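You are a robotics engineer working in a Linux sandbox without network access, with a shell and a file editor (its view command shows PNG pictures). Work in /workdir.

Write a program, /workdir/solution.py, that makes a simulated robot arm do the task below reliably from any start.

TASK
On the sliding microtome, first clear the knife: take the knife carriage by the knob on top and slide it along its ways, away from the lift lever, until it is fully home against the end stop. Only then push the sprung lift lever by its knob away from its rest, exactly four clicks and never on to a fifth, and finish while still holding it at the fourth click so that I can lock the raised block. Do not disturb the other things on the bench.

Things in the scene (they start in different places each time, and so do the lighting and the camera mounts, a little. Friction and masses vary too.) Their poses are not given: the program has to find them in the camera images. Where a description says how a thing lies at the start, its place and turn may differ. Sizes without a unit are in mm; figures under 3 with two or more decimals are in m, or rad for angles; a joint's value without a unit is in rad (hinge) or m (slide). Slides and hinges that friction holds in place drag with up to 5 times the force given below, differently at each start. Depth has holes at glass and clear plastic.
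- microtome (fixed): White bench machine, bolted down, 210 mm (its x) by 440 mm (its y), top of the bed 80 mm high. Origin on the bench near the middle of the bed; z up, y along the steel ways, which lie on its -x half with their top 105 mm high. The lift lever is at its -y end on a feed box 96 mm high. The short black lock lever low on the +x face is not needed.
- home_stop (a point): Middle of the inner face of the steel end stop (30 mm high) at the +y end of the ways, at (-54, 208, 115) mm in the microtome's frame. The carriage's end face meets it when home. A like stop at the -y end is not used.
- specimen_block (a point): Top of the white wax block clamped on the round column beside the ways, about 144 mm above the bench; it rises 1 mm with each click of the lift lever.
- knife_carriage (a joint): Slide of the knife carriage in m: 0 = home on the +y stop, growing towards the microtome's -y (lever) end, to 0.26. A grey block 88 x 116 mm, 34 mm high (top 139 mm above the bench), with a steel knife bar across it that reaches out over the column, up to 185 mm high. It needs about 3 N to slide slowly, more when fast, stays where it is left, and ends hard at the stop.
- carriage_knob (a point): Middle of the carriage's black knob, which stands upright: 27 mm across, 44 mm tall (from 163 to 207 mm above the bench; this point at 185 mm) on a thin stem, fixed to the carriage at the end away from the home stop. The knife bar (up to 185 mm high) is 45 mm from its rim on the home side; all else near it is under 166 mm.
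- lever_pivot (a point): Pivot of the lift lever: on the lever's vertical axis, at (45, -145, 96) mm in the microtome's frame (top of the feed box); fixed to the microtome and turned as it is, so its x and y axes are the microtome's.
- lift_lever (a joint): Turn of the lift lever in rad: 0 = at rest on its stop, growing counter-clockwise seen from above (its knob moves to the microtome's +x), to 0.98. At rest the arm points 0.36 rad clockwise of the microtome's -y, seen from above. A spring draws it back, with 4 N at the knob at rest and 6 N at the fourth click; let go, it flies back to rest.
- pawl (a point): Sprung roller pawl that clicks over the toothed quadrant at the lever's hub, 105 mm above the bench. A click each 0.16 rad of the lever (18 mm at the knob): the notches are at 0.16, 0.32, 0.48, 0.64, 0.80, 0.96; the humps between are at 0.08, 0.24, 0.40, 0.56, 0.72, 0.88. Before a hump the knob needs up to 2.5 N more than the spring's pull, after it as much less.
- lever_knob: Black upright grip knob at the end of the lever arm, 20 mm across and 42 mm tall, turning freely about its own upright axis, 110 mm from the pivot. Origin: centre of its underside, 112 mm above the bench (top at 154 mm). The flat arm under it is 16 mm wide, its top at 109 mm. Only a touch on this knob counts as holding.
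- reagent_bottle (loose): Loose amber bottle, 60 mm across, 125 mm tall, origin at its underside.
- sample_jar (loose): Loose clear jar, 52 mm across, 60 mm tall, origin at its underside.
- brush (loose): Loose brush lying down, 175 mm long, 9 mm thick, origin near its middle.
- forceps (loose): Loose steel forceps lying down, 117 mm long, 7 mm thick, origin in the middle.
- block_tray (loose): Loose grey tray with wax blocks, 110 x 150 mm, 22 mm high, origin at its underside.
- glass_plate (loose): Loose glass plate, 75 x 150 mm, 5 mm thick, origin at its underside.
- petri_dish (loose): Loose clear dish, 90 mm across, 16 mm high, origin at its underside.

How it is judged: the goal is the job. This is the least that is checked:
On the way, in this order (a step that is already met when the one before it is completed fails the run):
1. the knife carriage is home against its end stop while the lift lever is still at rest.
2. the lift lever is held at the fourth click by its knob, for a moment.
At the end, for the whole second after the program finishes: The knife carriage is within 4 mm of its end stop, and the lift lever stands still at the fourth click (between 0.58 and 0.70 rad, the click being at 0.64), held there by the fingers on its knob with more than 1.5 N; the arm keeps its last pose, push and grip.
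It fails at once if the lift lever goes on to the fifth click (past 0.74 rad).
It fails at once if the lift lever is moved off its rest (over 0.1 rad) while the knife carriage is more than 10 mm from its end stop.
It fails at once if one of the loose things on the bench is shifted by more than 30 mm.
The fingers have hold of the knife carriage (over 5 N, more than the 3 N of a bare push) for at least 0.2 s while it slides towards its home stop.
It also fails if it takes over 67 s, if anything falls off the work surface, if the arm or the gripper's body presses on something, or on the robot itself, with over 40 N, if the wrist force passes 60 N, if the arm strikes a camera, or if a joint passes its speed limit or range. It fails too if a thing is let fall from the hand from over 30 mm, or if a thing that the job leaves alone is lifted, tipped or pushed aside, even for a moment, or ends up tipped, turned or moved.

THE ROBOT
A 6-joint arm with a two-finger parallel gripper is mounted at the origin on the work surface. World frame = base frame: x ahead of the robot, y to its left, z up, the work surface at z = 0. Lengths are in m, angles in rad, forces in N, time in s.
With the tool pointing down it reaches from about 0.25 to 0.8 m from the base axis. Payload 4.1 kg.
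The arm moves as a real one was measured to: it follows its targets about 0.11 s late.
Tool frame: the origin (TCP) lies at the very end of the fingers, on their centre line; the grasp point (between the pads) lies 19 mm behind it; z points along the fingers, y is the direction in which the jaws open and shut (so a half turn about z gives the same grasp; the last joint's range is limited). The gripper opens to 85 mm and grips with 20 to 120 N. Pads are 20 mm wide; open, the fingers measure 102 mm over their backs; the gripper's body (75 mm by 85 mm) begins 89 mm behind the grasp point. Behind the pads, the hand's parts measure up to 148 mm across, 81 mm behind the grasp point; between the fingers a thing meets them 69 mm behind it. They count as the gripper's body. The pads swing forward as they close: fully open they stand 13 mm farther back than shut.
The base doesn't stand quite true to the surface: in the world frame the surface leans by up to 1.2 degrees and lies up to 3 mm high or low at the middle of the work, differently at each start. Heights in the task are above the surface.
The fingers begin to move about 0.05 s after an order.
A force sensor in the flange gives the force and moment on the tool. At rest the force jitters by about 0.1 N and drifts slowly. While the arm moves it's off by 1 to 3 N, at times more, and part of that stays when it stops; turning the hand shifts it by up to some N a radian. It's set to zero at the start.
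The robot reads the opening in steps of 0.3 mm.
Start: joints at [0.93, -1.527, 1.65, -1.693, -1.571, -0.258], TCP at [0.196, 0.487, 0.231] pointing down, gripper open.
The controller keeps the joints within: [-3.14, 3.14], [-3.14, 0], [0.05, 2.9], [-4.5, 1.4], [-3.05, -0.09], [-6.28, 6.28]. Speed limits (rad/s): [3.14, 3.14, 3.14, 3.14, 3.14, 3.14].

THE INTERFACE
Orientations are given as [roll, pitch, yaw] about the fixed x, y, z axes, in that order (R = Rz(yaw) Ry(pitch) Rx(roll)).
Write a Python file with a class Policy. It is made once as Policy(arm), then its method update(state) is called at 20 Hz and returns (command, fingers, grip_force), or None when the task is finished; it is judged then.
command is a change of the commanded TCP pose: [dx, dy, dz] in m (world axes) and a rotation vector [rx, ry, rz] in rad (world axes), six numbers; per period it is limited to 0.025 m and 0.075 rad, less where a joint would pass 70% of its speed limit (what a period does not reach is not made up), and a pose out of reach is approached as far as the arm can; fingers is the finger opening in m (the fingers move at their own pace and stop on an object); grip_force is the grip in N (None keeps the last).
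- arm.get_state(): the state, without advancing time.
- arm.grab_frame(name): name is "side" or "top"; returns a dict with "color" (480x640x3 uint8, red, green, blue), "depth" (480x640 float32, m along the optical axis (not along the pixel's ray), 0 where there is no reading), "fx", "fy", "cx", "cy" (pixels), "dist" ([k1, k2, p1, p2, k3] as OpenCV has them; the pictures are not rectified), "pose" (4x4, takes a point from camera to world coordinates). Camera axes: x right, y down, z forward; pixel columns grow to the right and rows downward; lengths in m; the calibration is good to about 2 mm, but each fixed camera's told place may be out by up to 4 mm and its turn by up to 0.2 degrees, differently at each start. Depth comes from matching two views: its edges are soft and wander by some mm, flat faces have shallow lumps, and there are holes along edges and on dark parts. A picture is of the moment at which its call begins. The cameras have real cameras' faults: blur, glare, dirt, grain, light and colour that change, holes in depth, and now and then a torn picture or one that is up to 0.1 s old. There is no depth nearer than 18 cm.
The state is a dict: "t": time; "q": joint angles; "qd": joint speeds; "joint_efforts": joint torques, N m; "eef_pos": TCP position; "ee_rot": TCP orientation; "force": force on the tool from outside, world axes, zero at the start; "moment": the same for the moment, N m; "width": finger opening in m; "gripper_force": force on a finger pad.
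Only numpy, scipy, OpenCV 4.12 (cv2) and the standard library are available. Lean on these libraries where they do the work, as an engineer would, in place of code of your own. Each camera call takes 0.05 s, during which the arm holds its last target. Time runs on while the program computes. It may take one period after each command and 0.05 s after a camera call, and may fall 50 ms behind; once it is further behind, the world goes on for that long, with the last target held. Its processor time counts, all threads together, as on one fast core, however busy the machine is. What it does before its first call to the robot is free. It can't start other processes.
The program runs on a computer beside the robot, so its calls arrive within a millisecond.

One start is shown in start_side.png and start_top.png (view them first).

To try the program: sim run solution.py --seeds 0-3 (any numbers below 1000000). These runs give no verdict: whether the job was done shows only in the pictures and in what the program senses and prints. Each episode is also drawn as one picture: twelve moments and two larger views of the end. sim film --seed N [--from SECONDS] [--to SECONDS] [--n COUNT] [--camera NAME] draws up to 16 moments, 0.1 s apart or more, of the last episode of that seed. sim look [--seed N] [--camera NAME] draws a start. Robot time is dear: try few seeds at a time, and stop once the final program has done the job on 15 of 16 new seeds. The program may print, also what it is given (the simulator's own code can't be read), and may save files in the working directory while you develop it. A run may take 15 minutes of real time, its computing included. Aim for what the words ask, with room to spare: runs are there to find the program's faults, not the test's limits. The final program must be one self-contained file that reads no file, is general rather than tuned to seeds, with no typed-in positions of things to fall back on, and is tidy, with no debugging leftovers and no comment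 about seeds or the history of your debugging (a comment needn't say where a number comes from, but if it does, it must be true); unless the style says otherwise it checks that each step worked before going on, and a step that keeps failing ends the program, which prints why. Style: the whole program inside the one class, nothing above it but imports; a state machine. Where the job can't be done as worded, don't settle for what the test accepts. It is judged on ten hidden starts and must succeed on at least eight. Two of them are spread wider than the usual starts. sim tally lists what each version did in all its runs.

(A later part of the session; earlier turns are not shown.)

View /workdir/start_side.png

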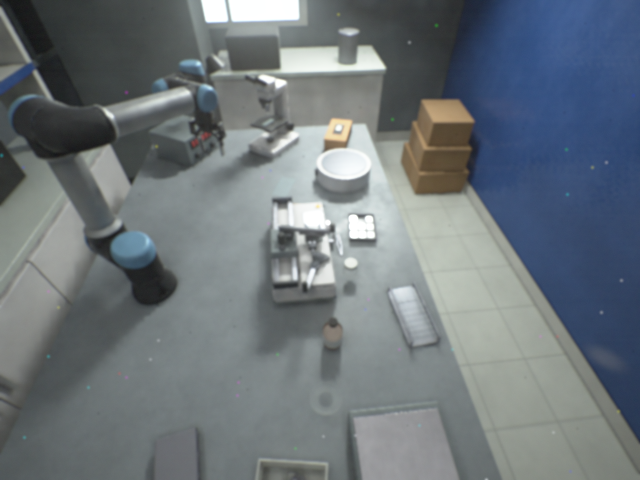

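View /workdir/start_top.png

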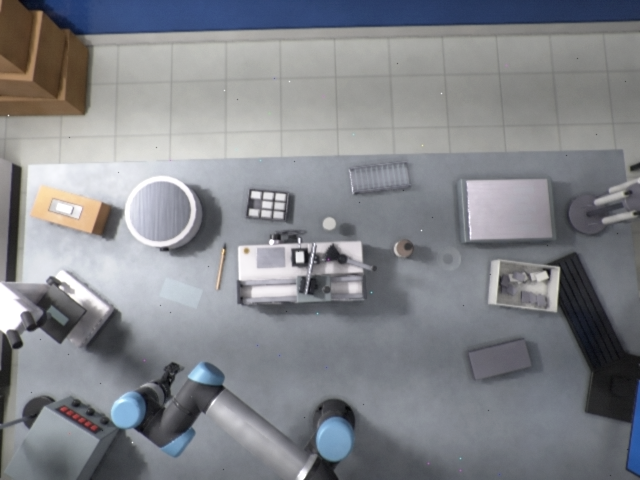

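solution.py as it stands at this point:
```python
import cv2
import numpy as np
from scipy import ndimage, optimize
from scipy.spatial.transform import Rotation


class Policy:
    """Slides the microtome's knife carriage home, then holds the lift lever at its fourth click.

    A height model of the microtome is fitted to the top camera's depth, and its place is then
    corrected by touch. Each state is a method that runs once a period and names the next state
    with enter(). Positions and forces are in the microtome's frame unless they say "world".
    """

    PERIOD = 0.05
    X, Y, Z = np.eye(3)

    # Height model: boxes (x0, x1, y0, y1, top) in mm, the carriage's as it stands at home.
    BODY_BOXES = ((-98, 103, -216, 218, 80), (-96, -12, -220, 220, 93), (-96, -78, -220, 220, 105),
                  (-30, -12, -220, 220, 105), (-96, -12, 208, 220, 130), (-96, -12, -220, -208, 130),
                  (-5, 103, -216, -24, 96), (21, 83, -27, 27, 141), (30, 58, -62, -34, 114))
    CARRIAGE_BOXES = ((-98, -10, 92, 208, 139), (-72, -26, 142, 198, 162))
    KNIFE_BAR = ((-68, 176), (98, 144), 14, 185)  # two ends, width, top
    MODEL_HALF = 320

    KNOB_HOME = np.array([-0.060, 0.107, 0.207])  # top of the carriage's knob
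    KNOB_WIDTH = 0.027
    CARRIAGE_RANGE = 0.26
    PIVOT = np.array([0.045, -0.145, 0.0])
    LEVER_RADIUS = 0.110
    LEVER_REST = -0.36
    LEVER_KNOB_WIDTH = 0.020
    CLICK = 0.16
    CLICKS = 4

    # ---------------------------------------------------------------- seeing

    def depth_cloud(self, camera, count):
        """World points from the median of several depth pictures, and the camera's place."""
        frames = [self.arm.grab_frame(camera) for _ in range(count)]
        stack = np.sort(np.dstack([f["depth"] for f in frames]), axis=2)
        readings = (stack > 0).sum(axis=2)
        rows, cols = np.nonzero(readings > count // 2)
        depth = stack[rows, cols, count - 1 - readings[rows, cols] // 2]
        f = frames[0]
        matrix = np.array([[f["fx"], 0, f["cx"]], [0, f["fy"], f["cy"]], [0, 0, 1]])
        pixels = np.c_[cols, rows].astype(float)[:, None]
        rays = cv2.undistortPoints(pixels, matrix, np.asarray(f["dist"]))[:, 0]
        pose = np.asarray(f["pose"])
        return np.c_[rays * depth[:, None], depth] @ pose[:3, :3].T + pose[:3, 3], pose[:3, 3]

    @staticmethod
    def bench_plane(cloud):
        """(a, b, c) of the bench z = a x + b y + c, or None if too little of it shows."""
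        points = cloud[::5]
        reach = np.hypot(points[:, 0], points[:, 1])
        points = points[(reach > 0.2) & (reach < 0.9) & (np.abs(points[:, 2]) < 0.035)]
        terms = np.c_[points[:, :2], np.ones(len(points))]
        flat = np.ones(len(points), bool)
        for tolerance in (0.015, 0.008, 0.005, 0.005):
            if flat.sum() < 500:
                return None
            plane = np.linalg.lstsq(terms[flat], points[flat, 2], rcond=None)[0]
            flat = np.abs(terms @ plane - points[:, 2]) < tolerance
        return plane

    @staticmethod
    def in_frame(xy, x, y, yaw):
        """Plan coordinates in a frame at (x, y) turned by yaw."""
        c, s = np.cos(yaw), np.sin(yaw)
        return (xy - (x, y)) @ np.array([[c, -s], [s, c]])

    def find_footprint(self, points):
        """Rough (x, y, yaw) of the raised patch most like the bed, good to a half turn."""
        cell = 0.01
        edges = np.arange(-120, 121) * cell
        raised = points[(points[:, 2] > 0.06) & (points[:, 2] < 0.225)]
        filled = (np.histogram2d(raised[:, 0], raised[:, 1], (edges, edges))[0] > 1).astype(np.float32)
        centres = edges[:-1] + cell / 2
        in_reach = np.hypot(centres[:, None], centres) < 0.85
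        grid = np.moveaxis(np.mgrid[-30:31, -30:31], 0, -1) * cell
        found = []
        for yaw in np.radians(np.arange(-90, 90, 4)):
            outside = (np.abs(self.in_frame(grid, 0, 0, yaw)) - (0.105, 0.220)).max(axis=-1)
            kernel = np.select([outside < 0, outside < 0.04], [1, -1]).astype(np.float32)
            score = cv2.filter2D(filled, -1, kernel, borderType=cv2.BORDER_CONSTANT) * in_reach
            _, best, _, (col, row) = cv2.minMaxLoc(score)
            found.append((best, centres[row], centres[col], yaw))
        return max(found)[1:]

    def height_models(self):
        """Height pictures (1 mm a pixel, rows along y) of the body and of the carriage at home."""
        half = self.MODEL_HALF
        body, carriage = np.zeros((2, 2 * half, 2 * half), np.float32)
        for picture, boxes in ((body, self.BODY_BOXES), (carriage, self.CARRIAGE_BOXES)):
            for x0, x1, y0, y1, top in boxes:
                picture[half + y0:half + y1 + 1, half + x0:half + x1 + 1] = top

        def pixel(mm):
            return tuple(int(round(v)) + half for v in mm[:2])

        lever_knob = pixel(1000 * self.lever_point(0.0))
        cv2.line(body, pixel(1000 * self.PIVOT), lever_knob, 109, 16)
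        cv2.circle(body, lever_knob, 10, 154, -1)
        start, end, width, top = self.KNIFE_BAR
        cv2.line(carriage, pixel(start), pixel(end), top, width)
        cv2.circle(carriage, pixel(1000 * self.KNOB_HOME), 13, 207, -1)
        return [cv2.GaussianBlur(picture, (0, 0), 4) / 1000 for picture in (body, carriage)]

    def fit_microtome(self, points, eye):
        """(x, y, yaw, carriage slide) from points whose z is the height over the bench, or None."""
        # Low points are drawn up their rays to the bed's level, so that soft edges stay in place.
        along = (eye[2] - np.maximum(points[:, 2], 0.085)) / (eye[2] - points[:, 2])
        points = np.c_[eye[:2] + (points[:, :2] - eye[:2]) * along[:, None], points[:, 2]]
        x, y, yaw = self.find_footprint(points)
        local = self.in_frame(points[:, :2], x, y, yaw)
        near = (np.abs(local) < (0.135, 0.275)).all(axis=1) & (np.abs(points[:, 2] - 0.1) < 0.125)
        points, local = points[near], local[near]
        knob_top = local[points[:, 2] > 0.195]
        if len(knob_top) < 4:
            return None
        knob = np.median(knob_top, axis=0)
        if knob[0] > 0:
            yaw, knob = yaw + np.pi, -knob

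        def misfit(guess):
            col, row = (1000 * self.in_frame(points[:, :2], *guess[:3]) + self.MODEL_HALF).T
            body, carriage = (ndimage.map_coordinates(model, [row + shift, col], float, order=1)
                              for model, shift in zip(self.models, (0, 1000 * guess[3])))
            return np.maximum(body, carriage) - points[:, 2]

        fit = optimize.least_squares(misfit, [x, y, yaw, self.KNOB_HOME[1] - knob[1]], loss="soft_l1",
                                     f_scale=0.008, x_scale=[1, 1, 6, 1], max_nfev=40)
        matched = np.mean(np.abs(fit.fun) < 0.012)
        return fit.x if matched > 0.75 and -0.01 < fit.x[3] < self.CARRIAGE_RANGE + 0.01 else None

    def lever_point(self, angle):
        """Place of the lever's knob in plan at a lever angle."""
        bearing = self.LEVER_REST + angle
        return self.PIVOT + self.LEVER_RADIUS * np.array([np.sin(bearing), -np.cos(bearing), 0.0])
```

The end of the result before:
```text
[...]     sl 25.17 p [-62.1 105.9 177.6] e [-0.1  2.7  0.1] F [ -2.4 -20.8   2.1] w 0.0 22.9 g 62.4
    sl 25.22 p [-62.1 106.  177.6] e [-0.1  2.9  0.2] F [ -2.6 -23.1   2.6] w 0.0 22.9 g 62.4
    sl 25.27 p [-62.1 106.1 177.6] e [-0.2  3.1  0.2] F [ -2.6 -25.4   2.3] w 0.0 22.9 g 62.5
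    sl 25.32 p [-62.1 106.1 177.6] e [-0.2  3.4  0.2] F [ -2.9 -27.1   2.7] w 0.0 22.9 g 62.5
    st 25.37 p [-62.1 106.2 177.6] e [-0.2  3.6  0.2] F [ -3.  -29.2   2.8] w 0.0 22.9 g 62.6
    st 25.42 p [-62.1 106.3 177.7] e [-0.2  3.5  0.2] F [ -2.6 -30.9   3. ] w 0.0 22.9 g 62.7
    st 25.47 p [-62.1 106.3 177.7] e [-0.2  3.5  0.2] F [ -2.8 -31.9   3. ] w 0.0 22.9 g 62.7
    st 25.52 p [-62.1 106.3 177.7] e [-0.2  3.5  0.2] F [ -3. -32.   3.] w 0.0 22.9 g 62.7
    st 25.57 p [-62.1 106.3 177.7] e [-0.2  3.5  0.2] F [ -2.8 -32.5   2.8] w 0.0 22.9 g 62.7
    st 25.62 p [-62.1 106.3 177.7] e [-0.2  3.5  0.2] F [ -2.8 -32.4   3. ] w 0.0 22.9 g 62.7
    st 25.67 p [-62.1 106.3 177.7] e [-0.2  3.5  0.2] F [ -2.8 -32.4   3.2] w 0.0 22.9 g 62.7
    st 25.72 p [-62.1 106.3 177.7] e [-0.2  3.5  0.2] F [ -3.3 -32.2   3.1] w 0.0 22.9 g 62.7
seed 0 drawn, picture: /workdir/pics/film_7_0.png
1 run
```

```bash
cd /workdir; python3 - <<'E'
s=open('vision_part.py').read()
s=s.replace("[-0.060, 0.107, 0.207]","[-0.060, 0.108, 0.207]")
s=s.replace('''    LEVER_KNOB_WIDTH = 0.020
    CLICK = 0.16
    CLICKS = 4
''','''    LEVER_KNOB_WIDTH = 0.020
    LEVER_KNOB_TOP = 0.154
    CLICK = 0.16
    CLICKS = 4

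    OPEN = 0.060
    SAFE_HEIGHT = 0.245
    GRASP_DEPTH = 0.030  # fingertips below a knob's top
    LIGHT_GRIP, FIRM_GRIP = 20.0, 45.0
    GIVE = 0.0004  # m/s that the hand yields per N
    MOST_DRAG = 16.0
    STOP_PUSH = 10.0  # push beyond the carriage's drag that means it is blocked
    BUMP_FORCE = 15.0
    MOST_FORCE = 40.0
    SIGHT_ERROR = 0.014
    STATE_TIME = 12.0
    TOTAL_TIME = 64.0
    TRIES = 3

    # ---------------------------------------------------------------- the state machine

    def __init__(self, arm):
        self.arm = arm
        self.models = self.height_models()
        self.axes, self.origin = np.eye(3), np.zeros(3)  # the microtome's frame in the world
        self.seen_origin = np.zeros(3)  # that origin as the top camera has it
        self.zero_force = np.zeros(3)
        self.opening, self.grip = self.OPEN, self.LIGHT_GRIP
        self.failures = {}
        self.sensed = arm.get_state()
        self.start_pos = np.array(self.sensed["eef_pos"])
        self.take_pose_as_sent()
        self.enter(self.look)

    def update(self, state):
        self.sensed = state
        self.step, self.turn = np.zeros(3), np.zeros(3)
        self.elapsed += self.PERIOD
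        if self.state is None:
            return None
        if state["t"] > self.TOTAL_TIME:
            self.finish(f"Gave up in {self.state.__name__}: out of time.")
        elif self.elapsed > self.STATE_TIME:
            self.fail("it took too long")
        else:
            self.state()
        if self.state is None:
            return None
        step = self.axes @ self.step
        self.sent_pos = self.sent_pos + step
        self.sent_rot = Rotation.from_rotvec(self.turn) * self.sent_rot
        return np.r_[step, self.turn], self.opening, self.grip

    def enter(self, state):
        self.state = state
        self.elapsed = self.pace = 0.0
        self.streak = 0

    def finish(self, message):
        print(message)
        self.enter(None)

    def fail(self, why, resume=None):
        """Try again from `resume`, or from a fresh look; give up on a state that keeps failing."""
        name = self.state.__name__
        self.failures[name] = self.failures.get(name, 0) + 1
        self.step, self.turn = np.zeros(3), np.zeros(3)
        if self.failures[name] >= self.TRIES:
            self.finish(f"Gave up in {name}: {why}.")
            return
        print(f"Trying again after {name}: {why}.")
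        if resume:
            self.enter(resume)
        else:
            self.when_clear = self.leave_view
            self.enter(self.let_go)

    # ---------------------------------------------------------------- states: the job

    def look(self):
        cloud, eye = self.depth_cloud("top", 7)
        plane = self.bench_plane(cloud)
        if plane is None:
            return self.fail("the bench is not in sight", self.look)
        lean = Rotation.align_vectors([[-plane[0], -plane[1], 1]], [self.Z])[0].as_matrix()
        level = plane[2] * self.Z
        found = self.fit_microtome((cloud - level) @ lean, (eye - level) @ lean)
        if found is None:
            return self.fail("the microtome is not in sight", self.look)
        x, y, yaw, slide = found
        self.axes = lean @ Rotation.from_euler("z", yaw).as_matrix()
        self.origin = self.seen_origin = level + lean @ (x, y, 0)
        # Each camera has the bench's level a few mm out, so take their mean.
        side_plane = self.bench_plane(self.depth_cloud("side", 3)[0])
        if side_plane is not None:
            apart = (side_plane - plane) @ (*self.origin[:2], 1)
            self.origin = self.origin + np.clip(apart / 2, -0.006, 0.006) * self.Z
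        self.carriage_knob = self.KNOB_HOME - slide * self.Y
        self.enter(self.feel_for_ways)

    def feel_for_ways(self):
        """Pinch the carriage's knob across the ways, where it cannot move, to learn their line."""
        self.take(self.carriage_knob, self.KNOB_WIDTH, self.X, self.take_carriage)

    def take_carriage(self):
        """Take the knob again with the jaws along the ways, so that it cannot slip out."""
        self.origin = self.origin + self.axes[:, 0] * (self.pos[0] - self.KNOB_HOME[0])
        self.take(self.carriage_knob, self.KNOB_WIDTH, self.Y, self.tighten)

    def tighten(self):
        self.grip = self.FIRM_GRIP
        self.step = self.give()
        if self.elapsed > 0.4:
            self.drags = []
            self.enter(self.slide_home)

    def slide_home(self):
        """Slide until the carriage is blocked, creeping wherever the stop may be."""
        left = self.KNOB_HOME[1] - self.pos[1]
        push = -self.force[1]
        drag = np.median(self.drags) if len(self.drags) > 20 else self.MOST_DRAG
        self.drags.append(push)
        near = abs(left) < self.SIGHT_ERROR
        if self.lasted(near and push > drag + self.STOP_PUSH, 0.1):
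            self.enter(self.ease_off)
        elif np.linalg.norm(self.force) > self.MOST_FORCE:
            self.fail(f"the carriage jammed {1000 * left:.0f} mm from home")
        elif left < -self.SIGHT_ERROR or not self.holding():
            self.fail("the carriage's knob was lost or the stop was not met")
        else:
            fast = 2.5 * (self.KNOB_HOME[1] - self.target[1] - 0.6 * self.SIGHT_ERROR)
            speed = np.clip(min(fast, 0.06 * self.elapsed), 0.007, 0.055)
            self.step = self.Y * speed * self.PERIOD + self.give(self.Y)

    def ease_off(self):
        """Take most of the push off the stop; the hand then marks where home truly is."""
        self.step = self.give()
        if self.force[1] > -6.0:
            self.origin = self.origin + self.axes[:, 1] * (self.pos[1] - self.KNOB_HOME[1])
            self.origin = self.origin + self.axes[:, 0] * (self.pos[0] - self.KNOB_HOME[0])
            self.enter(self.take_lever)

    def take_lever(self):
        top = self.lever_point(0.0) + self.LEVER_KNOB_TOP * self.Z
        self.take(top, self.LEVER_KNOB_WIDTH, self.X, self.confirm_home)

    def confirm_home(self):
        """See that the carriage stayed home; if the arm hides it, the felt stop stands."""
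        points = (self.depth_cloud("top", 3)[0] - self.seen_origin) @ self.axes
        knob = self.find_knob(points[(np.abs(points - self.KNOB_HOME)[:, :2] < (0.03, 0.1)).all(axis=1)])
        if knob is not None and self.KNOB_HOME[1] - knob[1] > 0.008:
            return self.fail("the carriage is seen short of its stop")
        # The hand has yielded to the spring, so the lever is on its rest: angles count from here.
        self.hand_offset = self.pos - self.lever_point(0.0)
        self.felt = []
        self.enter(self.push_lever)

    def push_lever(self):
        """Carry the knob along its arc; it turns freely, so the hand need not."""
        angle = self.lever_angle(self.pos - self.hand_offset)
        self.felt.append((angle, -self.force @ self.lever_tangent(angle)))
        sent = self.lever_angle(self.target - self.hand_offset)
        left = (self.CLICKS * self.CLICK - sent) * self.LEVER_RADIUS + self.SAG
        if np.linalg.norm(self.force) > self.LEVER_JAM or not self.holding():
            self.trouble = "the lever jammed or its knob was lost"
            self.enter(self.return_lever)
        elif left < 0.0001:
            self.enter(self.hold_lever)
        else:
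            speed = min(0.02, 0.04 * self.elapsed, 0.002 + 3 * left)
            tangent = self.lever_tangent(sent)
            self.step = tangent * speed * self.PERIOD + self.give(tangent)

    def hold_lever(self):
        if self.elapsed < 1.0:
            return
        angle = self.lever_angle(self.pos - self.hand_offset)
        pull = -self.force @ self.lever_tangent(angle)
        clicks = self.count_clicks()
        report = f"{clicks} clicks felt, lever at {angle:.3f} rad, pulling back with {pull:.1f} N"
        if self.holding() and abs(angle - self.CLICKS * self.CLICK) < 0.03:
            self.finish(f"Done: carriage home, {report}.")
        else:
            self.trouble = report
            self.enter(self.return_lever)

    def return_lever(self):
        """Bring the lever back to its rest before letting go, so that it does not fly back."""
        sent = self.lever_angle(self.target - self.hand_offset)
        if sent < 0.01 or np.linalg.norm(self.force) > self.MOST_FORCE:
            return self.fail(self.trouble, self.take_lever)
        tangent = self.lever_tangent(sent)
        self.step = -tangent * 0.03 * self.PERIOD + self.give(tangent)

    # ---------------------------------------------------------------- states: taking a knob

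    def take(self, top, width, jaws, then):
        """Start the chain let_go, rise, travel, lower, pinch, which ends in the state `then`."""
        self.knob_top, self.knob_width, self.jaws, self.when_held = top, width, jaws, then
        self.when_clear = self.travel
        self.enter(self.let_go)

    def let_go(self):
        self.opening, self.grip = self.OPEN, self.LIGHT_GRIP
        if self.lasted(self.sensed["width"] > self.OPEN - 0.005, 0.15):
            self.take_pose_as_sent()
            self.enter(self.rise)

    def rise(self):
        if self.move(np.r_[self.target[:2], self.SAFE_HEIGHT], 0.2):
            self.zero_force = np.array(self.sensed["force"])
            self.enter(self.when_clear)

    def leave_view(self):
        start = (self.start_pos - self.origin) @ self.axes
        if self.move(np.r_[start[:2], self.SAFE_HEIGHT], 0.35):
            self.enter(self.look)

    def travel(self):
        if self.move(np.r_[self.knob_top[:2], self.SAFE_HEIGHT], 0.35, self.jaws):
            self.zero_force = np.array(self.sensed["force"])
            self.enter(self.lower)

    def lower(self):
        if np.linalg.norm(self.force) > self.BUMP_FORCE:
            self.fail("the fingers met something on the way down")
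        elif self.move(self.knob_top - self.GRASP_DEPTH * self.Z, 0.07):
            self.readings = []
            self.enter(self.tare)

    def tare(self):
        self.readings.append(self.sensed["force"])
        if len(self.readings) == 7:
            self.zero_force = np.mean(self.readings[-4:], axis=0)
            self.enter(self.pinch)

    def pinch(self):
        """Close slowly, the hand yielding to the pad that touches first, until centred on the knob."""
        aside = self.force @ self.jaws
        self.step = self.give(np.cross(self.jaws, self.Z))
        if self.holding():
            self.opening = 0.0
        elif abs(aside) < 3.0:
            self.opening = max(self.opening - 0.016 * self.PERIOD, 0.0)
        if self.sensed["width"] < self.knob_width - 0.008:
            self.fail("there is no knob between the fingers")
        elif self.lasted(self.holding() and abs(aside) < 1.0, 0.3):
            self.enter(self.when_held)

    # ---------------------------------------------------------------- moving and feeling

    @property
    def pos(self):
        return (self.sensed["eef_pos"] - self.origin) @ self.axes

    @property
    def target(self):
        return (self.sent_pos - self.origin) @ self.axes

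    @property
    def force(self):
        return (self.sensed["force"] - self.zero_force) @ self.axes

    def take_pose_as_sent(self):
        """Reset the running sum of commands (world frame) while the arm stands still and free."""
        self.sent_pos = np.array(self.sensed["eef_pos"])
        self.sent_rot = Rotation.from_euler("xyz", self.sensed["ee_rot"])

    def lasted(self, condition, seconds):
        self.streak = self.streak + 1 if condition else 0
        return self.streak >= round(seconds / self.PERIOD)

    def holding(self):
        return self.sensed["gripper_force"] > 12.0 and abs(self.sensed["width"] - self.knob_width) < 0.007

    def give(self, but=None):
        """A period's step that yields to the force, except along the direction `but`."""
        force = self.force if but is None else self.force - but * (self.force @ but)
        return force * self.GIVE * self.PERIOD

    def move(self, goal, speed, jaws=None):
        """A period of a straight move that also turns the jaws along an axis; True once there."""
        gap, turn = goal - self.target, np.zeros(3)
        if jaws is not None:
            tools = (self.axes @ np.c_[np.cross(self.Z, y), y, -self.Z] for y in (jaws, -jaws))
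            turn = min(((Rotation.from_matrix(tool) * self.sent_rot.inv()).as_rotvec() for tool in tools),
                       key=np.linalg.norm)
        ramp, turn_speed = 0.3, 1.3
        left = max(np.linalg.norm(gap) / speed, np.linalg.norm(turn) / turn_speed, 1e-9)
        self.pace = min(1.0, self.pace + self.PERIOD / ramp, np.sqrt(2 * left / ramp))
        share = min(1.0, self.pace * self.PERIOD / left)
        self.step, self.turn = gap * share, turn * share
        return self.lasted(share == 1.0 and np.linalg.norm(goal - self.pos) < 0.002, 0.1)

    def count_clicks(self):
        """Humps that the pawl has crossed: at each, the push falls from its near side to its far side."""
        angles, pushes = np.array(self.felt).T
        clicks = 0
        for hump in np.arange(self.CLICK / 2, angles.max(), self.CLICK):
            before, after = (pushes[np.abs(angles - hump - side) < 0.025] for side in (-0.035, 0.035))
            if len(before) and len(after) and before.mean() - after.mean() > 0.7:
                clicks += 1
        return clicks
''')
s=s.replace("    SIGHT_ERROR =","    LEVER_JAM = 20.0\n    SAG = 0.0007  # how far the lever's spring bends the arm and fingers back\n    SIGHT_ERROR =")
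s=s.replace("lower, pinch, which","lower, tare, pinch, which")
s=s.replace('''        points, local = points[near], local[near]
        knob_top = local[points[:, 2] > 0.195]
        if len(knob_top) < 4:
            return None
        knob = np.median(knob_top, axis=0)
        if knob[0] > 0:
            yaw, knob = yaw + np.pi, -knob
''','''        points = points[near]
        knob = self.find_knob(points)
        if knob is None:
            return None
        if self.in_frame(knob, x, y, yaw)[0] > 0:
            yaw += np.pi

        def slide(guess):
            return self.KNOB_HOME[1] - self.in_frame(knob, *guess)[1]
''')
s=s.replace("*guess[:3]","*guess").replace("1000 * guess[3]","1000 * slide(guess)")
s=s.replace('''[x, y, yaw, self.KNOB_HOME[1] - knob[1]], loss="soft_l1",
                                     f_scale=0.008, x_scale=[1, 1, 6, 1], max_nfev=40)
        matched = np.mean(np.abs(fit.fun) < 0.012)
        return fit.x if matched > 0.75 and -0.01 < fit.x[3] < self.CARRIAGE_RANGE + 0.01 else None
''','''[x, y, yaw], loss="soft_l1", f_scale=0.008,
                                     x_scale=[1, 1, 6], max_nfev=40)
        matched = np.mean(np.abs(fit.fun) < 0.012)
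        if matched < 0.68 or not -0.01 < slide(fit.x) < self.CARRIAGE_RANGE + 0.01:
            return None
        return (*fit.x, slide(fit.x))

    # ---------------------------------------------------------------- the lever's geometry
''')
s=s.replace('''    def height_models(self):''','''    @staticmethod
    def find_knob(points):
        """Plan centre of the densest cluster at the height of the carriage knob's top, or None."""
        high = points[(points[:, 2] > 0.191) & (points[:, 2] < 0.225), :2][:1000]
        if len(high) == 0:
            return None
        close = np.linalg.norm(high[:, None] - high, axis=2) < 0.02
        cluster = high[close[close.sum(axis=1).argmax()]]
        return cluster.mean(axis=0) if len(cluster) >= 8 else None

    def height_models(self):''')
s+='''
    def lever_tangent(self, angle):
        bearing = self.LEVER_REST + angle
        return np.array([np.cos(bearing), np.sin(bearing), 0.0])

    def lever_angle(self, point):
        """Lever angle at which its knob is nearest to a point."""
        x, y, _ = point - self.PIVOT
        return np.arctan2(x, -y) - self.LEVER_REST
'''
s=s.replace('''            self.origin = self.origin + self.axes[:, 1] * (self.pos[1] - self.KNOB_HOME[1])
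            self.origin = self.origin + self.axes[:, 0] * (self.pos[0] - self.KNOB_HOME[0])
''','''            self.origin = self.origin + self.axes[:, :2] @ (self.pos - self.KNOB_HOME)[:2]
''')
open('solution.py','w').write(s)
E
cat > devtail.py <<'E'

Base=Policy
class Policy(Base):
    def enter(s,st):
        old=getattr(s,'state',None)
        if old and old.__name__ in('look','pinch','slide_home','ease_off','hold_lever','confirm_home'):
            np.set_printoptions(suppress=True)
            print('%5.1f %-12s'%(s.sensed['t'],old.__name__),'p',(s.pos*1e3).round(1),'F',s.force.round(1),'w %.1f g %.0f'%(s.sensed['width']*1e3,s.sensed['gripper_force']),'corr',((s.origin-s.seen_origin)@s.axes*1e3).round(1))
            if old.__name__=='slide_home': print('  drag',np.median(s.drags).round(1))
        Base.enter(s,st)
    def fit_microtome(s,*a):
        r=Base.fit_microtome(s,*a); print('fit',None if r is None else np.round(r,3)); return r
    def find_knob(s,p):
        r=Base.find_knob(p)
        if s.state.__name__=='confirm_home': print('  knob seen',None if r is None else (r*1e3).round(1))
        return r
    def finish(s,m):
        import pickle
        F={n:[s.arm.grab_frame(n) for i in range(3)] for n in('top','side')}
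        pickle.dump((F,getattr(s,'felt',None),s.axes,s.origin,s.seen_origin),open('data/e_%.5f.pkl'%F['top'][0]['pose'][0][3],'wb'))
        if hasattr(s,'felt'):
            a,p=np.array(s.felt).T;k=a>.02;a,p=a[k],p[k];w=2*np.pi/.16
            c=np.linalg.lstsq(np.c_[np.ones(len(a)),a,np.sin(w*a),np.cos(w*a)],p,rcond=None)[0]
            print('  spring',c[:2].round(1),'amp %.2f phase %.4f'%(np.hypot(*c[2:]),np.arctan2(c[3],c[2])/w),'drops',[round(float(p[abs(a-h+.035)<.025].mean()-p[abs(a-h-.035)<.025].mean()),1) for h in(.08,.24,.4,.56)])
        Base.finish(s,m)
E
cat solution.py devtail.py > dev.py; sim run dev.py --seeds 0-2
```

```text
seed 0: ran (39.36 s, 0.21 s of it while the program computed)
  peaks (forces smoothed over 0.04 s; joint_speed as a share of its limit): {'wrist_N': 21.53, 'joint_speed': 0.41}
  printed:
    fit [ 0.548 -0.023 -0.297  0.178]
      0.0 look         p [-486.6  387.8  223.9] F [0. 0. 0.] w 85.3 g 0 corr [ 0.  -0.  -0.6]
      8.6 pinch        p [-61.6 -70.3 177.4] F [-0.1 -0.  -0.3] w 25.7 g 20 corr [ 0.  -0.  -0.6]
     17.0 pinch        p [-60. -73. 178.] F [-1.1 -0.4 -0.2] w 25.7 g 20 corr [-1.5 -0.  -0.6]
     23.1 slide_home   p [-60.6 105.8 178. ] F [ -1.8 -20.    2.4] w 23.6 g 48 corr [-1.5 -0.  -0.6]
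      drag 5.5
     23.6 ease_off     p [-60. 108. 178.] F [ 1.7 -5.7 -1.3] w 23.6 g 48 corr [-2.1 -2.8 -0.6]
     32.4 pinch        p [   5.4 -248.   124.2] F [ 0.2 -0.6 -0.2] w 18.5 g 21 corr [-2.1 -2.8 -0.6]
      knob seen [-59.6 109.4]
     32.4 confirm_home p [   5.4 -248.   124.1] F [-0.3 -0.4  0. ] w 18.5 g 21 corr [-2.1 -2.8 -0.6]
      spring [4.9 3.2] amp 1.58 phase -0.0032 drops [2.0, 2.1, 1.5, 2.4]
    Done: carriage home, 4 clicks felt, lever at 0.642 rad, pulling back with 4.6 N.
     37.8 hold_lever   p [  74.6 -250.3  124.1] F [-4.5 -1.2  0. ] w 18.5 g 21 corr [-2.1 -2.8 -0.6]
seed 1: ran (40.88 s, 0.23 s of it while the program computed)
  peaks (forces smoothed over 0.04 s; joint_speed as a share of its limit): {'wrist_N': 28.51, 'joint_speed': 0.41}
  printed:
    fit [ 0.549  0.114 -0.173  0.126]
      0.0 look         p [-415.9  306.7  223.4] F [0. 0. 0.] w 85.3 g 0 corr [ 0.1  0.  -3.9]
     10.7 pinch        p [-53.  -18.2 178.7] F [ 0.3 -0.   0.3] w 25.4 g 20 corr [ 0.1  0.  -3.9]
     19.5 pinch        p [-60.  -22.1 177.8] F [ 0.8 -0.3 -0.1] w 25.4 g 20 corr [ 7.1  0.  -3.9]
     24.5 slide_home   p [-60.4 103.4 177.8] F [ -2.3 -26.2   2.2] w 23.6 g 49 corr [ 7.1  0.  -3.9]
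      drag 11.8
     25.1 ease_off     p [-60.  108.  177.7] F [ 2.2 -5.1 -1.3] w 23.6 g 48 corr [ 6.7 -5.4 -3.9]
     33.9 pinch        p [   5.3 -247.9  124.3] F [-0.6 -0.4 -0.7] w 18.5 g 21 corr [ 6.7 -5.4 -3.9]
      knob seen [-60.9 105.9]
     33.9 confirm_home p [   5.3 -247.9  124.3] F [-0.3 -0.2 -0.1] w 18.5 g 21 corr [ 6.7 -5.4 -3.9]
      spring [4.8 1.2] amp 1.50 phase -0.0042 drops [2.0, 1.8, 1.8, 2.1]
    Done: carriage home, 4 clicks felt, lever at 0.642 rad, pulling back with 3.0 N.
     39.3 hold_lever   p [  74.6 -250.2  124.4] F [-2.7 -1.5 -0.4] w 18.5 g 21 corr [ 6.7 -5.4 -3.9]
seed 2: ran (38.58 s, 0.23 s of it while the program computed)
  peaks (forces smoothed over 0.04 s; joint_speed as a share of its limit): {'wrist_N': 20.87, 'joint_speed': 0.41}
  printed:
    fit [ 0.553 -0.006 -0.198  0.155]
      0.0 look         p [-446.6  416.6  224.6] F [0. 0. 0.] w 85.3 g 0 corr [-0.  -0.1 -4.9]
      8.6 pinch        p [-61.9 -46.7 177.6] F [ 0.  -0.8 -0. ] w 25.4 g 20 corr [-0.  -0.1 -4.9]
     16.0 pinch        p [-60.  -47.5 177.2] F [-0.5 -0.5  0.1] w 25.4 g 20 corr [-1.9 -0.1 -4.9]
     22.1 slide_home   p [-60.4 108.8 177.4] F [ -1.  -19.2   1.3] w 23.4 g 48 corr [-1.9 -0.1 -4.9]
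      drag 5.1
     22.6 ease_off     p [-60.  108.  177.4] F [ 0.8 -5.4 -1.1] w 23.4 g 48 corr [-2.3  0.1 -4.9]
     31.6 pinch        p [   5.  -247.9  124.3] F [-0.2 -0.7 -0.5] w 18.5 g 20 corr [-2.3  0.1 -4.9]
      knob seen [-59.2 107.8]
     31.6 confirm_home p [   5.  -248.   124.4] F [-0.2 -0.5 -0.5] w 18.5 g 20 corr [-2.3  0.1 -4.9]
      spring [5.4 1.3] amp 1.63 phase -0.0072 drops [2.1, 2.1, 1.4, 2.5]
    Done: carriage home, 4 clicks felt, lever at 0.642 rad, pulling back with 4.3 N.
     37.0 hold_lever   p [  74.2 -250.3  124.2] F [-4.2 -0.8 -0.5] w 18.5 g 20 corr [-2.3  0.1 -4.9]
seed 0 drawn, picture: /workdir/pics/film_10_0.png
seed 1 drawn, picture: /workdir/pics/film_10_1.png
seed 2 drawn, picture: /workdir/pics/film_10_2.png
3 run
```

View /workdir/pics/film_10_1.png

```bash
cd /workdir; cat > pl.py <<'E'
import numpy as np,pickle,glob,cv2
im=np.full((600,1400,3),255,np.uint8)
for k in range(9): cv2.line(im,(int(20+k*.08*2000),0),(int(20+k*.08*2000),600),(0,0,0) if k%2==0 else (200,200,200))
for f in range(0,11,2): cv2.line(im,(0,550-f*50),(1400,550-f*50),(220,220,220));cv2.putText(im,str(f),(0,550-f*50),0,.5,(0,0,0))
r=np.random.default_rng(1)
for p in glob.glob('data/e_*'):
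    felt=pickle.load(open(p,'rb'))[1]
    if felt: a=np.array(felt);cv2.polylines(im,[np.c_[20+a[:,0]*2000,550-a[:,1]*50].astype(np.int32)],False,r.integers(0,220,3).tolist(),2)
cv2.imwrite('pics/f.png',im)
E
python3 pl.py
```

View /workdir/pics/f.png

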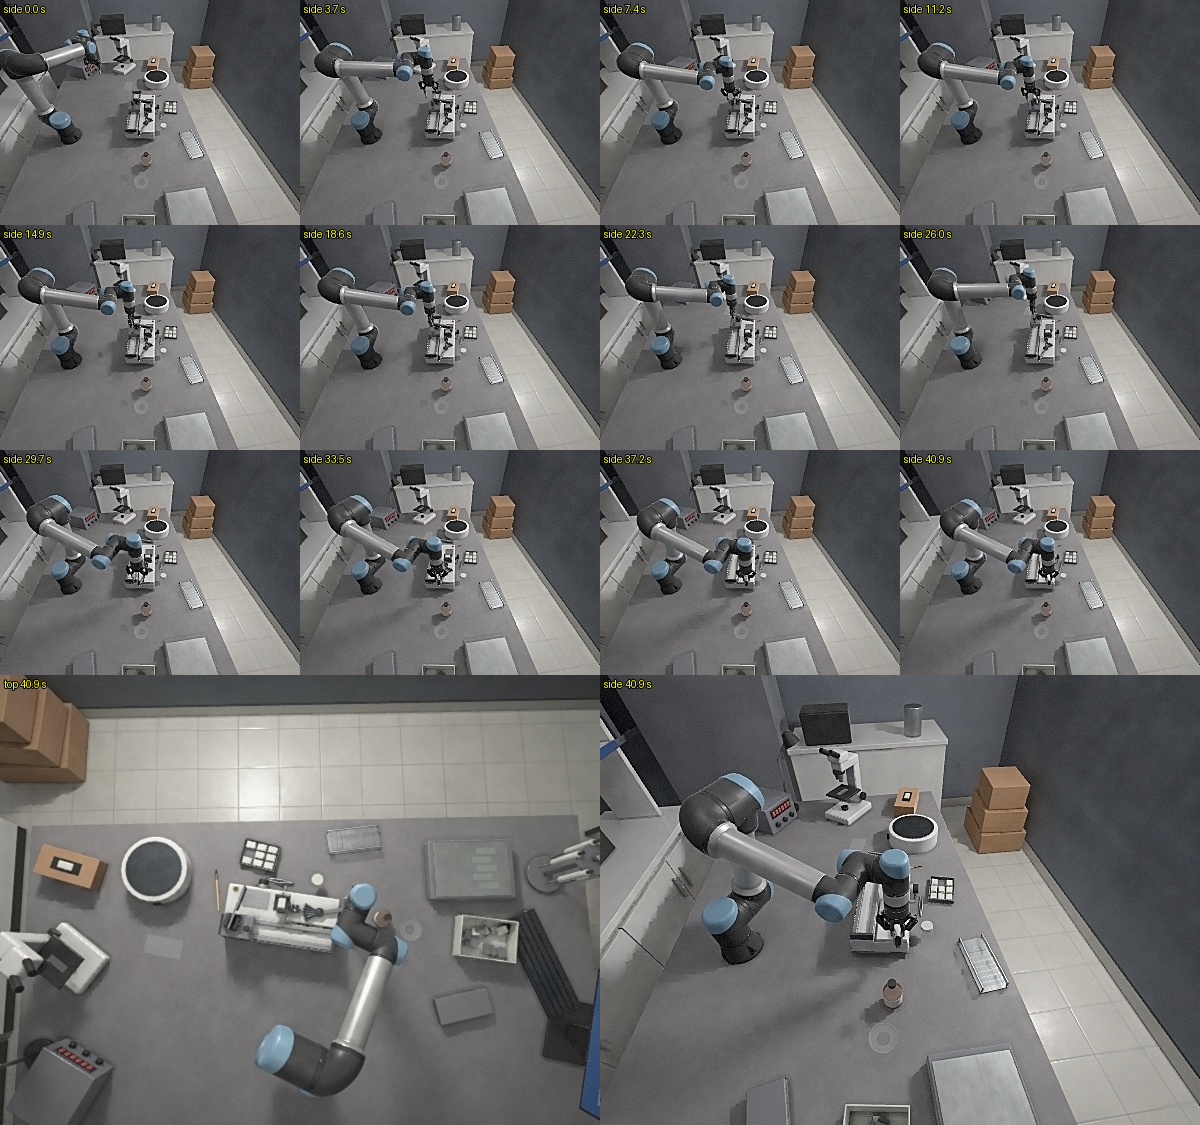

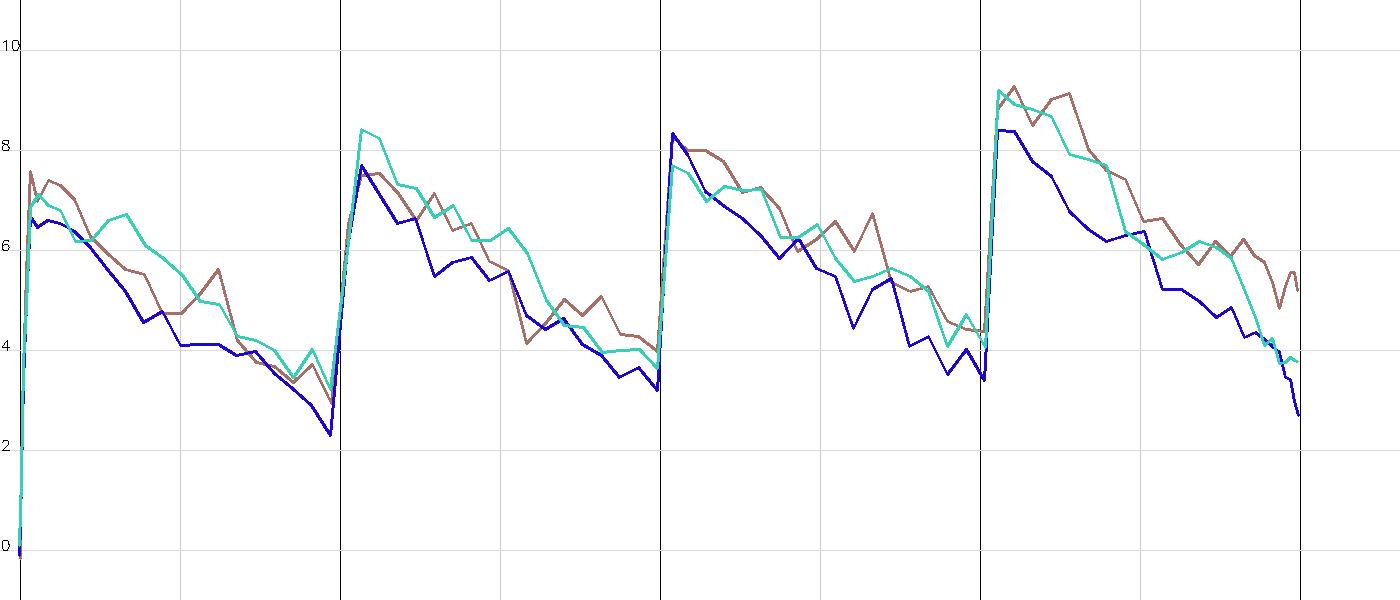

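```bash
cd /workdir; python3 - <<'E'
s=open('solution.py').read()
def rep(a,b):
    global s
    assert s.count(a)==1,a
    s=s.replace(a,b)
def between(a,b,new):
    global s
    i=s.index(a);j=s.index(b,i);s=s[:i]+new+s[j:]
between('    def push_lever','    def return_lever','''    def push_lever(self):
        """Carry the knob along its arc, creeping at the end until the last click is felt."""
        angle, pull = self.feel_lever()
        self.felt.append((angle, pull))
        last = self.CLICKS * self.CLICK
        sent = self.lever_angle(self.target - self.hand_offset)
        if np.linalg.norm(self.force) > self.LEVER_JAM or not self.holding():
            self.trouble = "the lever jammed or its knob was lost"
            self.enter(self.return_lever)
        elif (angle > last and self.count_clicks() == self.CLICKS) or sent > last + self.CLICK_WINDOW:
            self.enter(self.hold_lever)
        else:
            fast = 3 * (last - sent) * self.LEVER_RADIUS
            speed = np.clip(min(fast, 0.04 * self.elapsed), 0.004, 0.02)
            tangent = self.lever_tangent(sent)
            self.step = tangent * speed * self.PERIOD + self.give(tangent)

    def hold_lever(self):
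        if self.elapsed < 1.0:
            return
        angle, pull = self.feel_lever()
        clicks = self.count_clicks()
        report = f"{clicks} clicks felt, lever at {angle:.3f} rad, pulling back with {pull:.1f} N"
        at_click = clicks == self.CLICKS and abs(angle - self.CLICKS * self.CLICK) < self.CLICK_WINDOW
        if at_click and self.holding() and pull > 1.5:
            self.finish(f"Done: carriage home, {report}.")
        else:
            self.trouble = report
            self.enter(self.return_lever)

''')
between('    def count_clicks','    # ---------------------------------------------------------------- seeing','''    def feel_lever(self):
        """The held lever's angle, and how hard it pulls back along its arc."""
        angle = self.lever_angle(self.pos - self.hand_offset)
        return angle, -self.force @ self.lever_tangent(angle)

    def count_clicks(self):
        """Notches that the pawl has reached: the pull fades towards each and jumps up at it."""
        angles, pulls = np.array(self.felt).T
        clicks = 0
        for notch in self.CLICK * np.arange(1, self.CLICKS + 2):
            near = pulls[np.abs(angles - notch) < self.CLICK_WINDOW]
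            if len(near) and (near - np.minimum.accumulate(near)).max() > self.CLICK_JUMP:
                clicks += 1
        return clicks

''')
between('    OPEN = 0.060','    # -----','''    OPEN = 0.066
    SAFE_HEIGHT = 0.245
    GRASP_DEPTH = 0.030  # fingertips below a knob's top
    SIGHT_ERROR = 0.018  # most that the stop may lie from where it was seen
    CLICK_WINDOW = 0.035  # most that a click may lie from where it is expected, in rad
    GIVE = 0.0004  # m/s that the hand yields per N

    LIGHT_GRIP, FIRM_GRIP = 20.0, 45.0
    MOST_DRAG = 16.0
    STOP_PUSH = 10.0  # push beyond the carriage's drag that means it is blocked
    CLICK_JUMP = 2.2
    BUMP_FORCE = 20.0
    LEVER_JAM = 25.0
    MOST_FORCE = 40.0

    STATE_TIME = 12.0
    TOTAL_TIME = 65.0
    TRIES = 3

''')
rep("0.6 * self.SIGHT_ERROR","0.4 * self.SIGHT_ERROR")
rep('''            self.take_pose_as_sent()
            self.enter(self.rise)''','''            self.enter(self.rise)''')
rep('''        return self.lasted(share == 1.0 and np.linalg.norm(goal - self.pos) < 0.002, 0.1)
''','''        if not self.lasted(share == 1.0, 0.15):
            return False
        there = np.linalg.norm(goal - self.pos) < 0.002
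        if not there and np.abs(self.sensed["qd"]).max() < 0.01:
            self.take_pose_as_sent()  # the controller does not make up a step that it cut short
        return there
''')
rep('''        if self.move(np.r_[self.knob_top[:2], self.SAFE_HEIGHT], 0.35, self.jaws):''','''        if np.linalg.norm(self.force) > self.MOST_FORCE:
            self.fail("the hand met something on the way")
        elif self.move(np.r_[self.knob_top[:2], self.SAFE_HEIGHT], 0.35, self.jaws):''')
rep('''        self.failures = {}
''','''        self.carriage_knob = None  # its top, where it was seen
        self.knob_top = self.knob_width = self.jaws = None  # the grasp being made
        self.when_clear = self.when_held = None  # the states that follow rise and pinch
        self.hand_offset = None  # from the lever's knob to the hand that holds it
        self.drags, self.felt = [], []  # forces met along the slide and along the lever's arc
        self.trouble = None  # why the lever is being brought back
        self.failures = {}
''')
rep("while the arm stands still and free","while the arm stands still")
open('solution.py','w').write(s)
d=open('devtail.py').read()
d=d.replace("        return r\n    def finish","        else: print('  knob pts',((p[:,2]>.191)&(p[:,2]<.225)).sum())\n        return r\n    def finish")
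open('devtail.py','w').write(d)
E
cat solution.py devtail.py > dev.py
cat > inj.py <<'E'

Dev=Policy
class Policy(Dev):
    n1=n2=0
    def feel_for_ways(s):
        s.n1+=1
        if s.n1==1: s.carriage_knob=s.carriage_knob-0.045*s.Y
        Dev.feel_for_ways(s)
    def hold_lever(s):
        s.n2+=1
        if s.n2==1: s.trouble='injected'; s.enter(s.return_lever)
        else: Dev.hold_lever(s)
E
cat dev.py inj.py > faults.py; sim run dev.py --seeds 6-8; sim run faults.py --seeds 3
```

```bash
cd /workdir; cat > v4.py <<'E'
# offline: turn and shift the recorded scene, and punch holes, to exercise the fit on wider starts
import numpy as np,pickle,glob
from solution import *
import solution
ls=optimize.least_squares
def spy(*a,**k):
    global M
    r=ls(*a,**k);M=np.mean(abs(r.fun)<.012);return r
optimize.least_squares=spy
class Arm:
    def __init__(s,F): s.F=F; s.i=0
    def grab_frame(s,n): s.i+=1; return s.F[n][s.i%8]
r=np.random.default_rng(0)
for p in sorted(glob.glob('data/c_*')):
    F,st=pickle.load(open(p,'rb'))
    P=Policy.__new__(Policy);P.arm=Arm(F);P.models=P.height_models()
    c,eye=P.depth_cloud('top',7);pl=P.bench_plane(c)
    R=Rotation.align_vectors([[-pl[0],-pl[1],1]],[[0,0,1]])[0].as_matrix();o=np.array([0,0,pl[2]])
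    pts=(c-o)@R;eye=(eye-o)@R
    f=np.array(P.fit_microtome(pts,eye));out=[round(M,2)]
    for a in (.6,-.9,1.7,3.0):
        Q=Rotation.from_euler('z',a).as_matrix();m=np.r_[f[:2],0];t=np.r_[r.uniform(-.12,.12,2),0]
        g=P.fit_microtome(((pts-m)@Q.T+m+t)[r.random(len(pts))>.3],(eye-m)@Q.T+m+t)
        e=np.array(g)-f-(*t[:2],a,0);e[2]=(e[2]+np.pi)%(2*np.pi)-np.pi;out.append((e*1e3).round(1).tolist())
    print(out)
E
python3 -W ignore v4.py
```

```text
seed 6: ran (39.58 s, 0.23 s of it while the program computed)
  peaks (forces smoothed over 0.04 s; joint_speed as a share of its limit): {'wrist_N': 18.54, 'joint_speed': 0.6}
  printed:
      knob pts 36
    fit [ 0.537  0.134 -0.062  0.196]
      0.0 look         p [-365.3  331.4  220.5] F [0. 0. 0.] w 85.3 g 0 corr [-0.  0.  3.]
      9.0 pinch        p [-58.  -88.4 177.5] F [0.3 1.2 0.2] w 25.4 g 20 corr [-0.  0.  3.]
     16.3 pinch        p [-59.9 -88.9 177.7] F [ 0.9 -0.3  0.1] w 25.4 g 20 corr [2. 0. 3.]
     22.8 slide_home   p [-60.9 108.  178.3] F [ -2.4 -15.4   2. ] w 23.4 g 48 corr [2. 0. 3.]
      drag 2.7
     23.3 ease_off     p [-60.  108.  178.3] F [ 1.4 -5.1 -1. ] w 23.4 g 48 corr [ 1.1 -0.5  3. ]
     32.1 pinch        p [   5.7 -247.9  124.1] F [-0.5 -0.4 -0.4] w 18.5 g 21 corr [ 1.1 -0.5  3. ]
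      knob seen [-59.4 107.3]
     32.2 confirm_home p [   5.7 -248.   124.1] F [-0.5 -0.4 -0.3] w 18.5 g 21 corr [ 1.1 -0.5  3. ]
      spring [5.1 2.4] amp 1.67 phase -0.0084 drops [1.9, 2.4, 2.4, 1.8]
    Done: carriage home, 4 clicks felt, lever at 0.647 rad, pulling back with 7.8 N.
     38.0 hold_lever   p [  75.5 -250.   124. ] F [-7.5 -2.   1. ] w 18.5 g 21 corr [ 1.1 -0.5  3. ]
seed 7: ran (38.48 s, 0.23 s of it while the program computed)
  peaks (forces smoothed over 0.04 s; joint_speed as a share of its limit): {'wrist_N': 26.96, 'joint_speed': 0.41}
  printed:
      knob pts 36
    fit [ 0.587  0.17  -0.365  0.125]
      0.0 look         p [-476.9  161.   228. ] F [0. 0. 0.] w 85.3 g 0 corr [-0.  -0.  -2.2]
      7.9 pinch        p [-61.  -17.2 177.5] F [-0.3  0.3 -0.2] w 25.4 g 20 corr [-0.  -0.  -2.2]
     15.6 pinch        p [-60.  -16.  177.6] F [-0.5  0.4  0.9] w 25.7 g 20 corr [-1.  -0.  -2.2]
     20.9 slide_home   p [-60.2 108.  177.8] F [ -2.9 -24.2   4.3] w 23.6 g 49 corr [-1.  -0.  -2.2]
      drag 10.3
     21.4 ease_off     p [-60.  108.  177.8] F [ 2.9 -5.6 -3.8] w 23.6 g 48 corr [-1.2 -0.7 -2.2]
     31.0 pinch        p [   4.3 -247.9  124.3] F [-0.2  0.1 -0.6] w 18.5 g 21 corr [-1.2 -0.7 -2.2]
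      knob seen [-61.3 105.8]
     31.1 confirm_home p [   4.3 -247.9  124.3] F [-0.1  0.1 -0.5] w 18.5 g 21 corr [-1.2 -0.7 -2.2]
      spring [4.9 2. ] amp 1.55 phase -0.0082 drops [1.8, 1.7, 1.9, 1.9]
    Done: carriage home, 4 clicks felt, lever at 0.646 rad, pulling back with 8.8 N.
     36.9 hold_lever   p [  74.  -250.3  124. ] F [-8.5 -2.4  1.5] w 18.5 g 21 corr [-1.2 -0.7 -2.2]
seed 8: ran (43.01 s, 0.21 s of it while the program computed)
  peaks (forces smoothed over 0.04 s; joint_speed as a share of its limit): {'wrist_N': 25.33, 'joint_speed': 0.41}
  printed:
      knob pts 30
    fit [0.583 0.058 0.013 0.186]
      0.0 look         p [-382.8  433.   231.7] F [0. 0. 0.] w 85.3 g 0 corr [ 0.   0.  -1.7]
      9.3 pinch        p [-57.5 -77.6 177.7] F [ 0.  -0.3 -0. ] w 25.7 g 20 corr [ 0.   0.  -1.7]
     18.4 pinch        p [-60.  -73.9 177.7] F [-0.6  0.2 -0.4] w 25.7 g 20 corr [ 2.6  0.  -1.7]
     25.4 slide_home   p [-60.  112.8 178.2] F [ -2.  -23.2   0.9] w 23.6 g 49 corr [ 2.6  0.  -1.7]
      drag 10.8
     26.0 ease_off     p [-60.  108.  178.2] F [ 1.2 -5.8 -0.6] w 23.6 g 48 corr [ 2.6  4.1 -1.7]
     35.5 pinch        p [   4.3 -247.9  124.3] F [-0.   0.2 -0.2] w 18.5 g 21 corr [ 2.6  4.1 -1.7]
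      knob seen [-59.4 107.4]
     35.6 confirm_home p [   4.3 -247.9  124.3] F [ 0.  -0.1 -0.2] w 18.5 g 21 corr [ 2.6  4.1 -1.7]
      spring [5.1 1.8] amp 1.47 phase -0.0069 drops [2.0, 1.6, 2.2, 1.9]
    Done: carriage home, 4 clicks felt, lever at 0.647 rad, pulling back with 8.9 N.
     41.4 hold_lever   p [  74.1 -250.3  124.2] F [-8.8 -1.6  1.7] w 18.5 g 21 corr [ 2.6  4.1 -1.7]
seed 6 drawn, picture: /workdir/pics/film_13_6.png
seed 7 drawn, picture: /workdir/pics/film_13_7.png
seed 8 drawn, picture: /workdir/pics/film_13_8.png
3 run
seed 3: ran (66.63 s, 0.38 s of it while the program computed)
  peaks (forces smoothed over 0.04 s; joint_speed as a share of its limit): {'wrist_N': 23.18, 'joint_speed': 0.41}
  printed:
      knob pts 30
    fit [ 0.573  0.072 -0.099  0.103]
      0.0 look         p [-411.6  376.5  241. ] F [0. 0. 0.] w 85.3 g 0 corr [-0.1 -0.  -3. ]
    Trying again after pinch: there is no knob between the fingers.
      7.8 pinch        p [-59.7 -40.1 177. ] F [ 0.5  0.3 -0.1] w 18.8 g 0 corr [-0.1 -0.  -3. ]
      knob pts 30
    fit [ 0.573  0.072 -0.099  0.103]
     11.0 look         p [-411.   376.3  244.9] F [ 0.2 -0.9 -0.4] w 66.0 g 0 corr [-0.1 -0.  -3. ]
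     18.8 pinch        p [-59.7   4.6 177.3] F [ 0.4 -0.2  0.2] w 25.7 g 20 corr [-0.1 -0.  -3. ]
     28.3 pinch        p [-60.    9.6 178.1] F [-1.3  0.4  0.2] w 25.7 g 20 corr [ 0.2 -0.  -3. ]
     33.5 slide_home   p [-59.7 110.8 178.6] F [ -1.9 -21.    1.9] w 23.6 g 49 corr [ 0.2 -0.  -3. ]
      drag 9.3
     34.0 ease_off     p [-60.  108.  178.6] F [ 0.9 -5.1 -0.8] w 23.6 g 48 corr [ 0.5  2.2 -3. ]
     44.0 pinch        p [   3.1 -247.9  124.5] F [-0.3 -0.4 -0.4] w 18.5 g 21 corr [ 0.5  2.2 -3. ]
      knob seen [-60.2 107.5]
     44.1 confirm_home p [   3.1 -247.9  124.5] F [-0.6 -0.7 -0.4] w 18.5 g 21 corr [ 0.5  2.2 -3. ]
     48.9 hold_lever   p [  72.8 -250.6  124.5] F [-7.8 -1.9  1.3] w 18.5 g 21 corr [ 0.5  2.2 -3. ]
    Trying again after return_lever: injected.
     60.3 pinch        p [   3.1 -247.9  124.6] F [-0.2  0.1 -0.6] w 18.5 g 20 corr [ 0.5  2.2 -3. ]
      knob seen [-60.8 107.3]
     60.4 confirm_home p [   3.1 -247.9  124.6] F [ 0.1  0.  -0.5] w 18.5 g 20 corr [ 0.5  2.2 -3. ]
      spring [5.  2.5] amp 1.75 phase -0.0043 drops [2.1, 1.8, 2.7, 2.6]
    Gave up in push_lever: out of time.
seed 3 drawn, picture: /workdir/pics/film_14_3.png
1 run
```

```text
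[np.float64(0.9), [0.1, 0.1, 0.6, 0.2], [0.0, 0.0, 0.2, -0.1], [0.1, 0.0, -0.4, -0.1], [-0.0, 0.0, 0.1, -0.5]]
[np.float64(0.91), [-0.0, 0.1, -0.0, -0.8], [0.0, -0.1, 0.5, 0.6], [-0.0, -0.0, 0.1, 0.8], [-0.0, 0.0, 0.5, -0.3]]
[np.float64(0.88), [-0.0, -0.0, -0.0, 0.1], [-0.2, -0.0, 0.6, -0.3], [-0.0, 0.0, -0.2, -0.5], [0.1, 0.1, -0.4, -0.8]]
[np.float64(0.92), [-0.0, -0.0, -0.1, -0.2], [-0.0, 0.0, -0.3, -1.1], [0.0, 0.1, 0.5, -0.2], [0.0, 0.0, -0.1, 0.7]]
[np.float64(0.92), [0.0, -0.1, 0.5, 0.2], [-0.0, -0.0, 0.2, 0.5], [-0.2, 0.0, -0.2, 0.4], [-0.1, -0.2, 0.1, 0.6]]
[np.float64(0.89), [0.0, 0.0, 1.2, 1.1], [0.2, 0.2, 0.6, 0.8], [-0.1, -0.0, -0.6, -0.2], [0.1, -0.1, -0.8, -0.9]]
```

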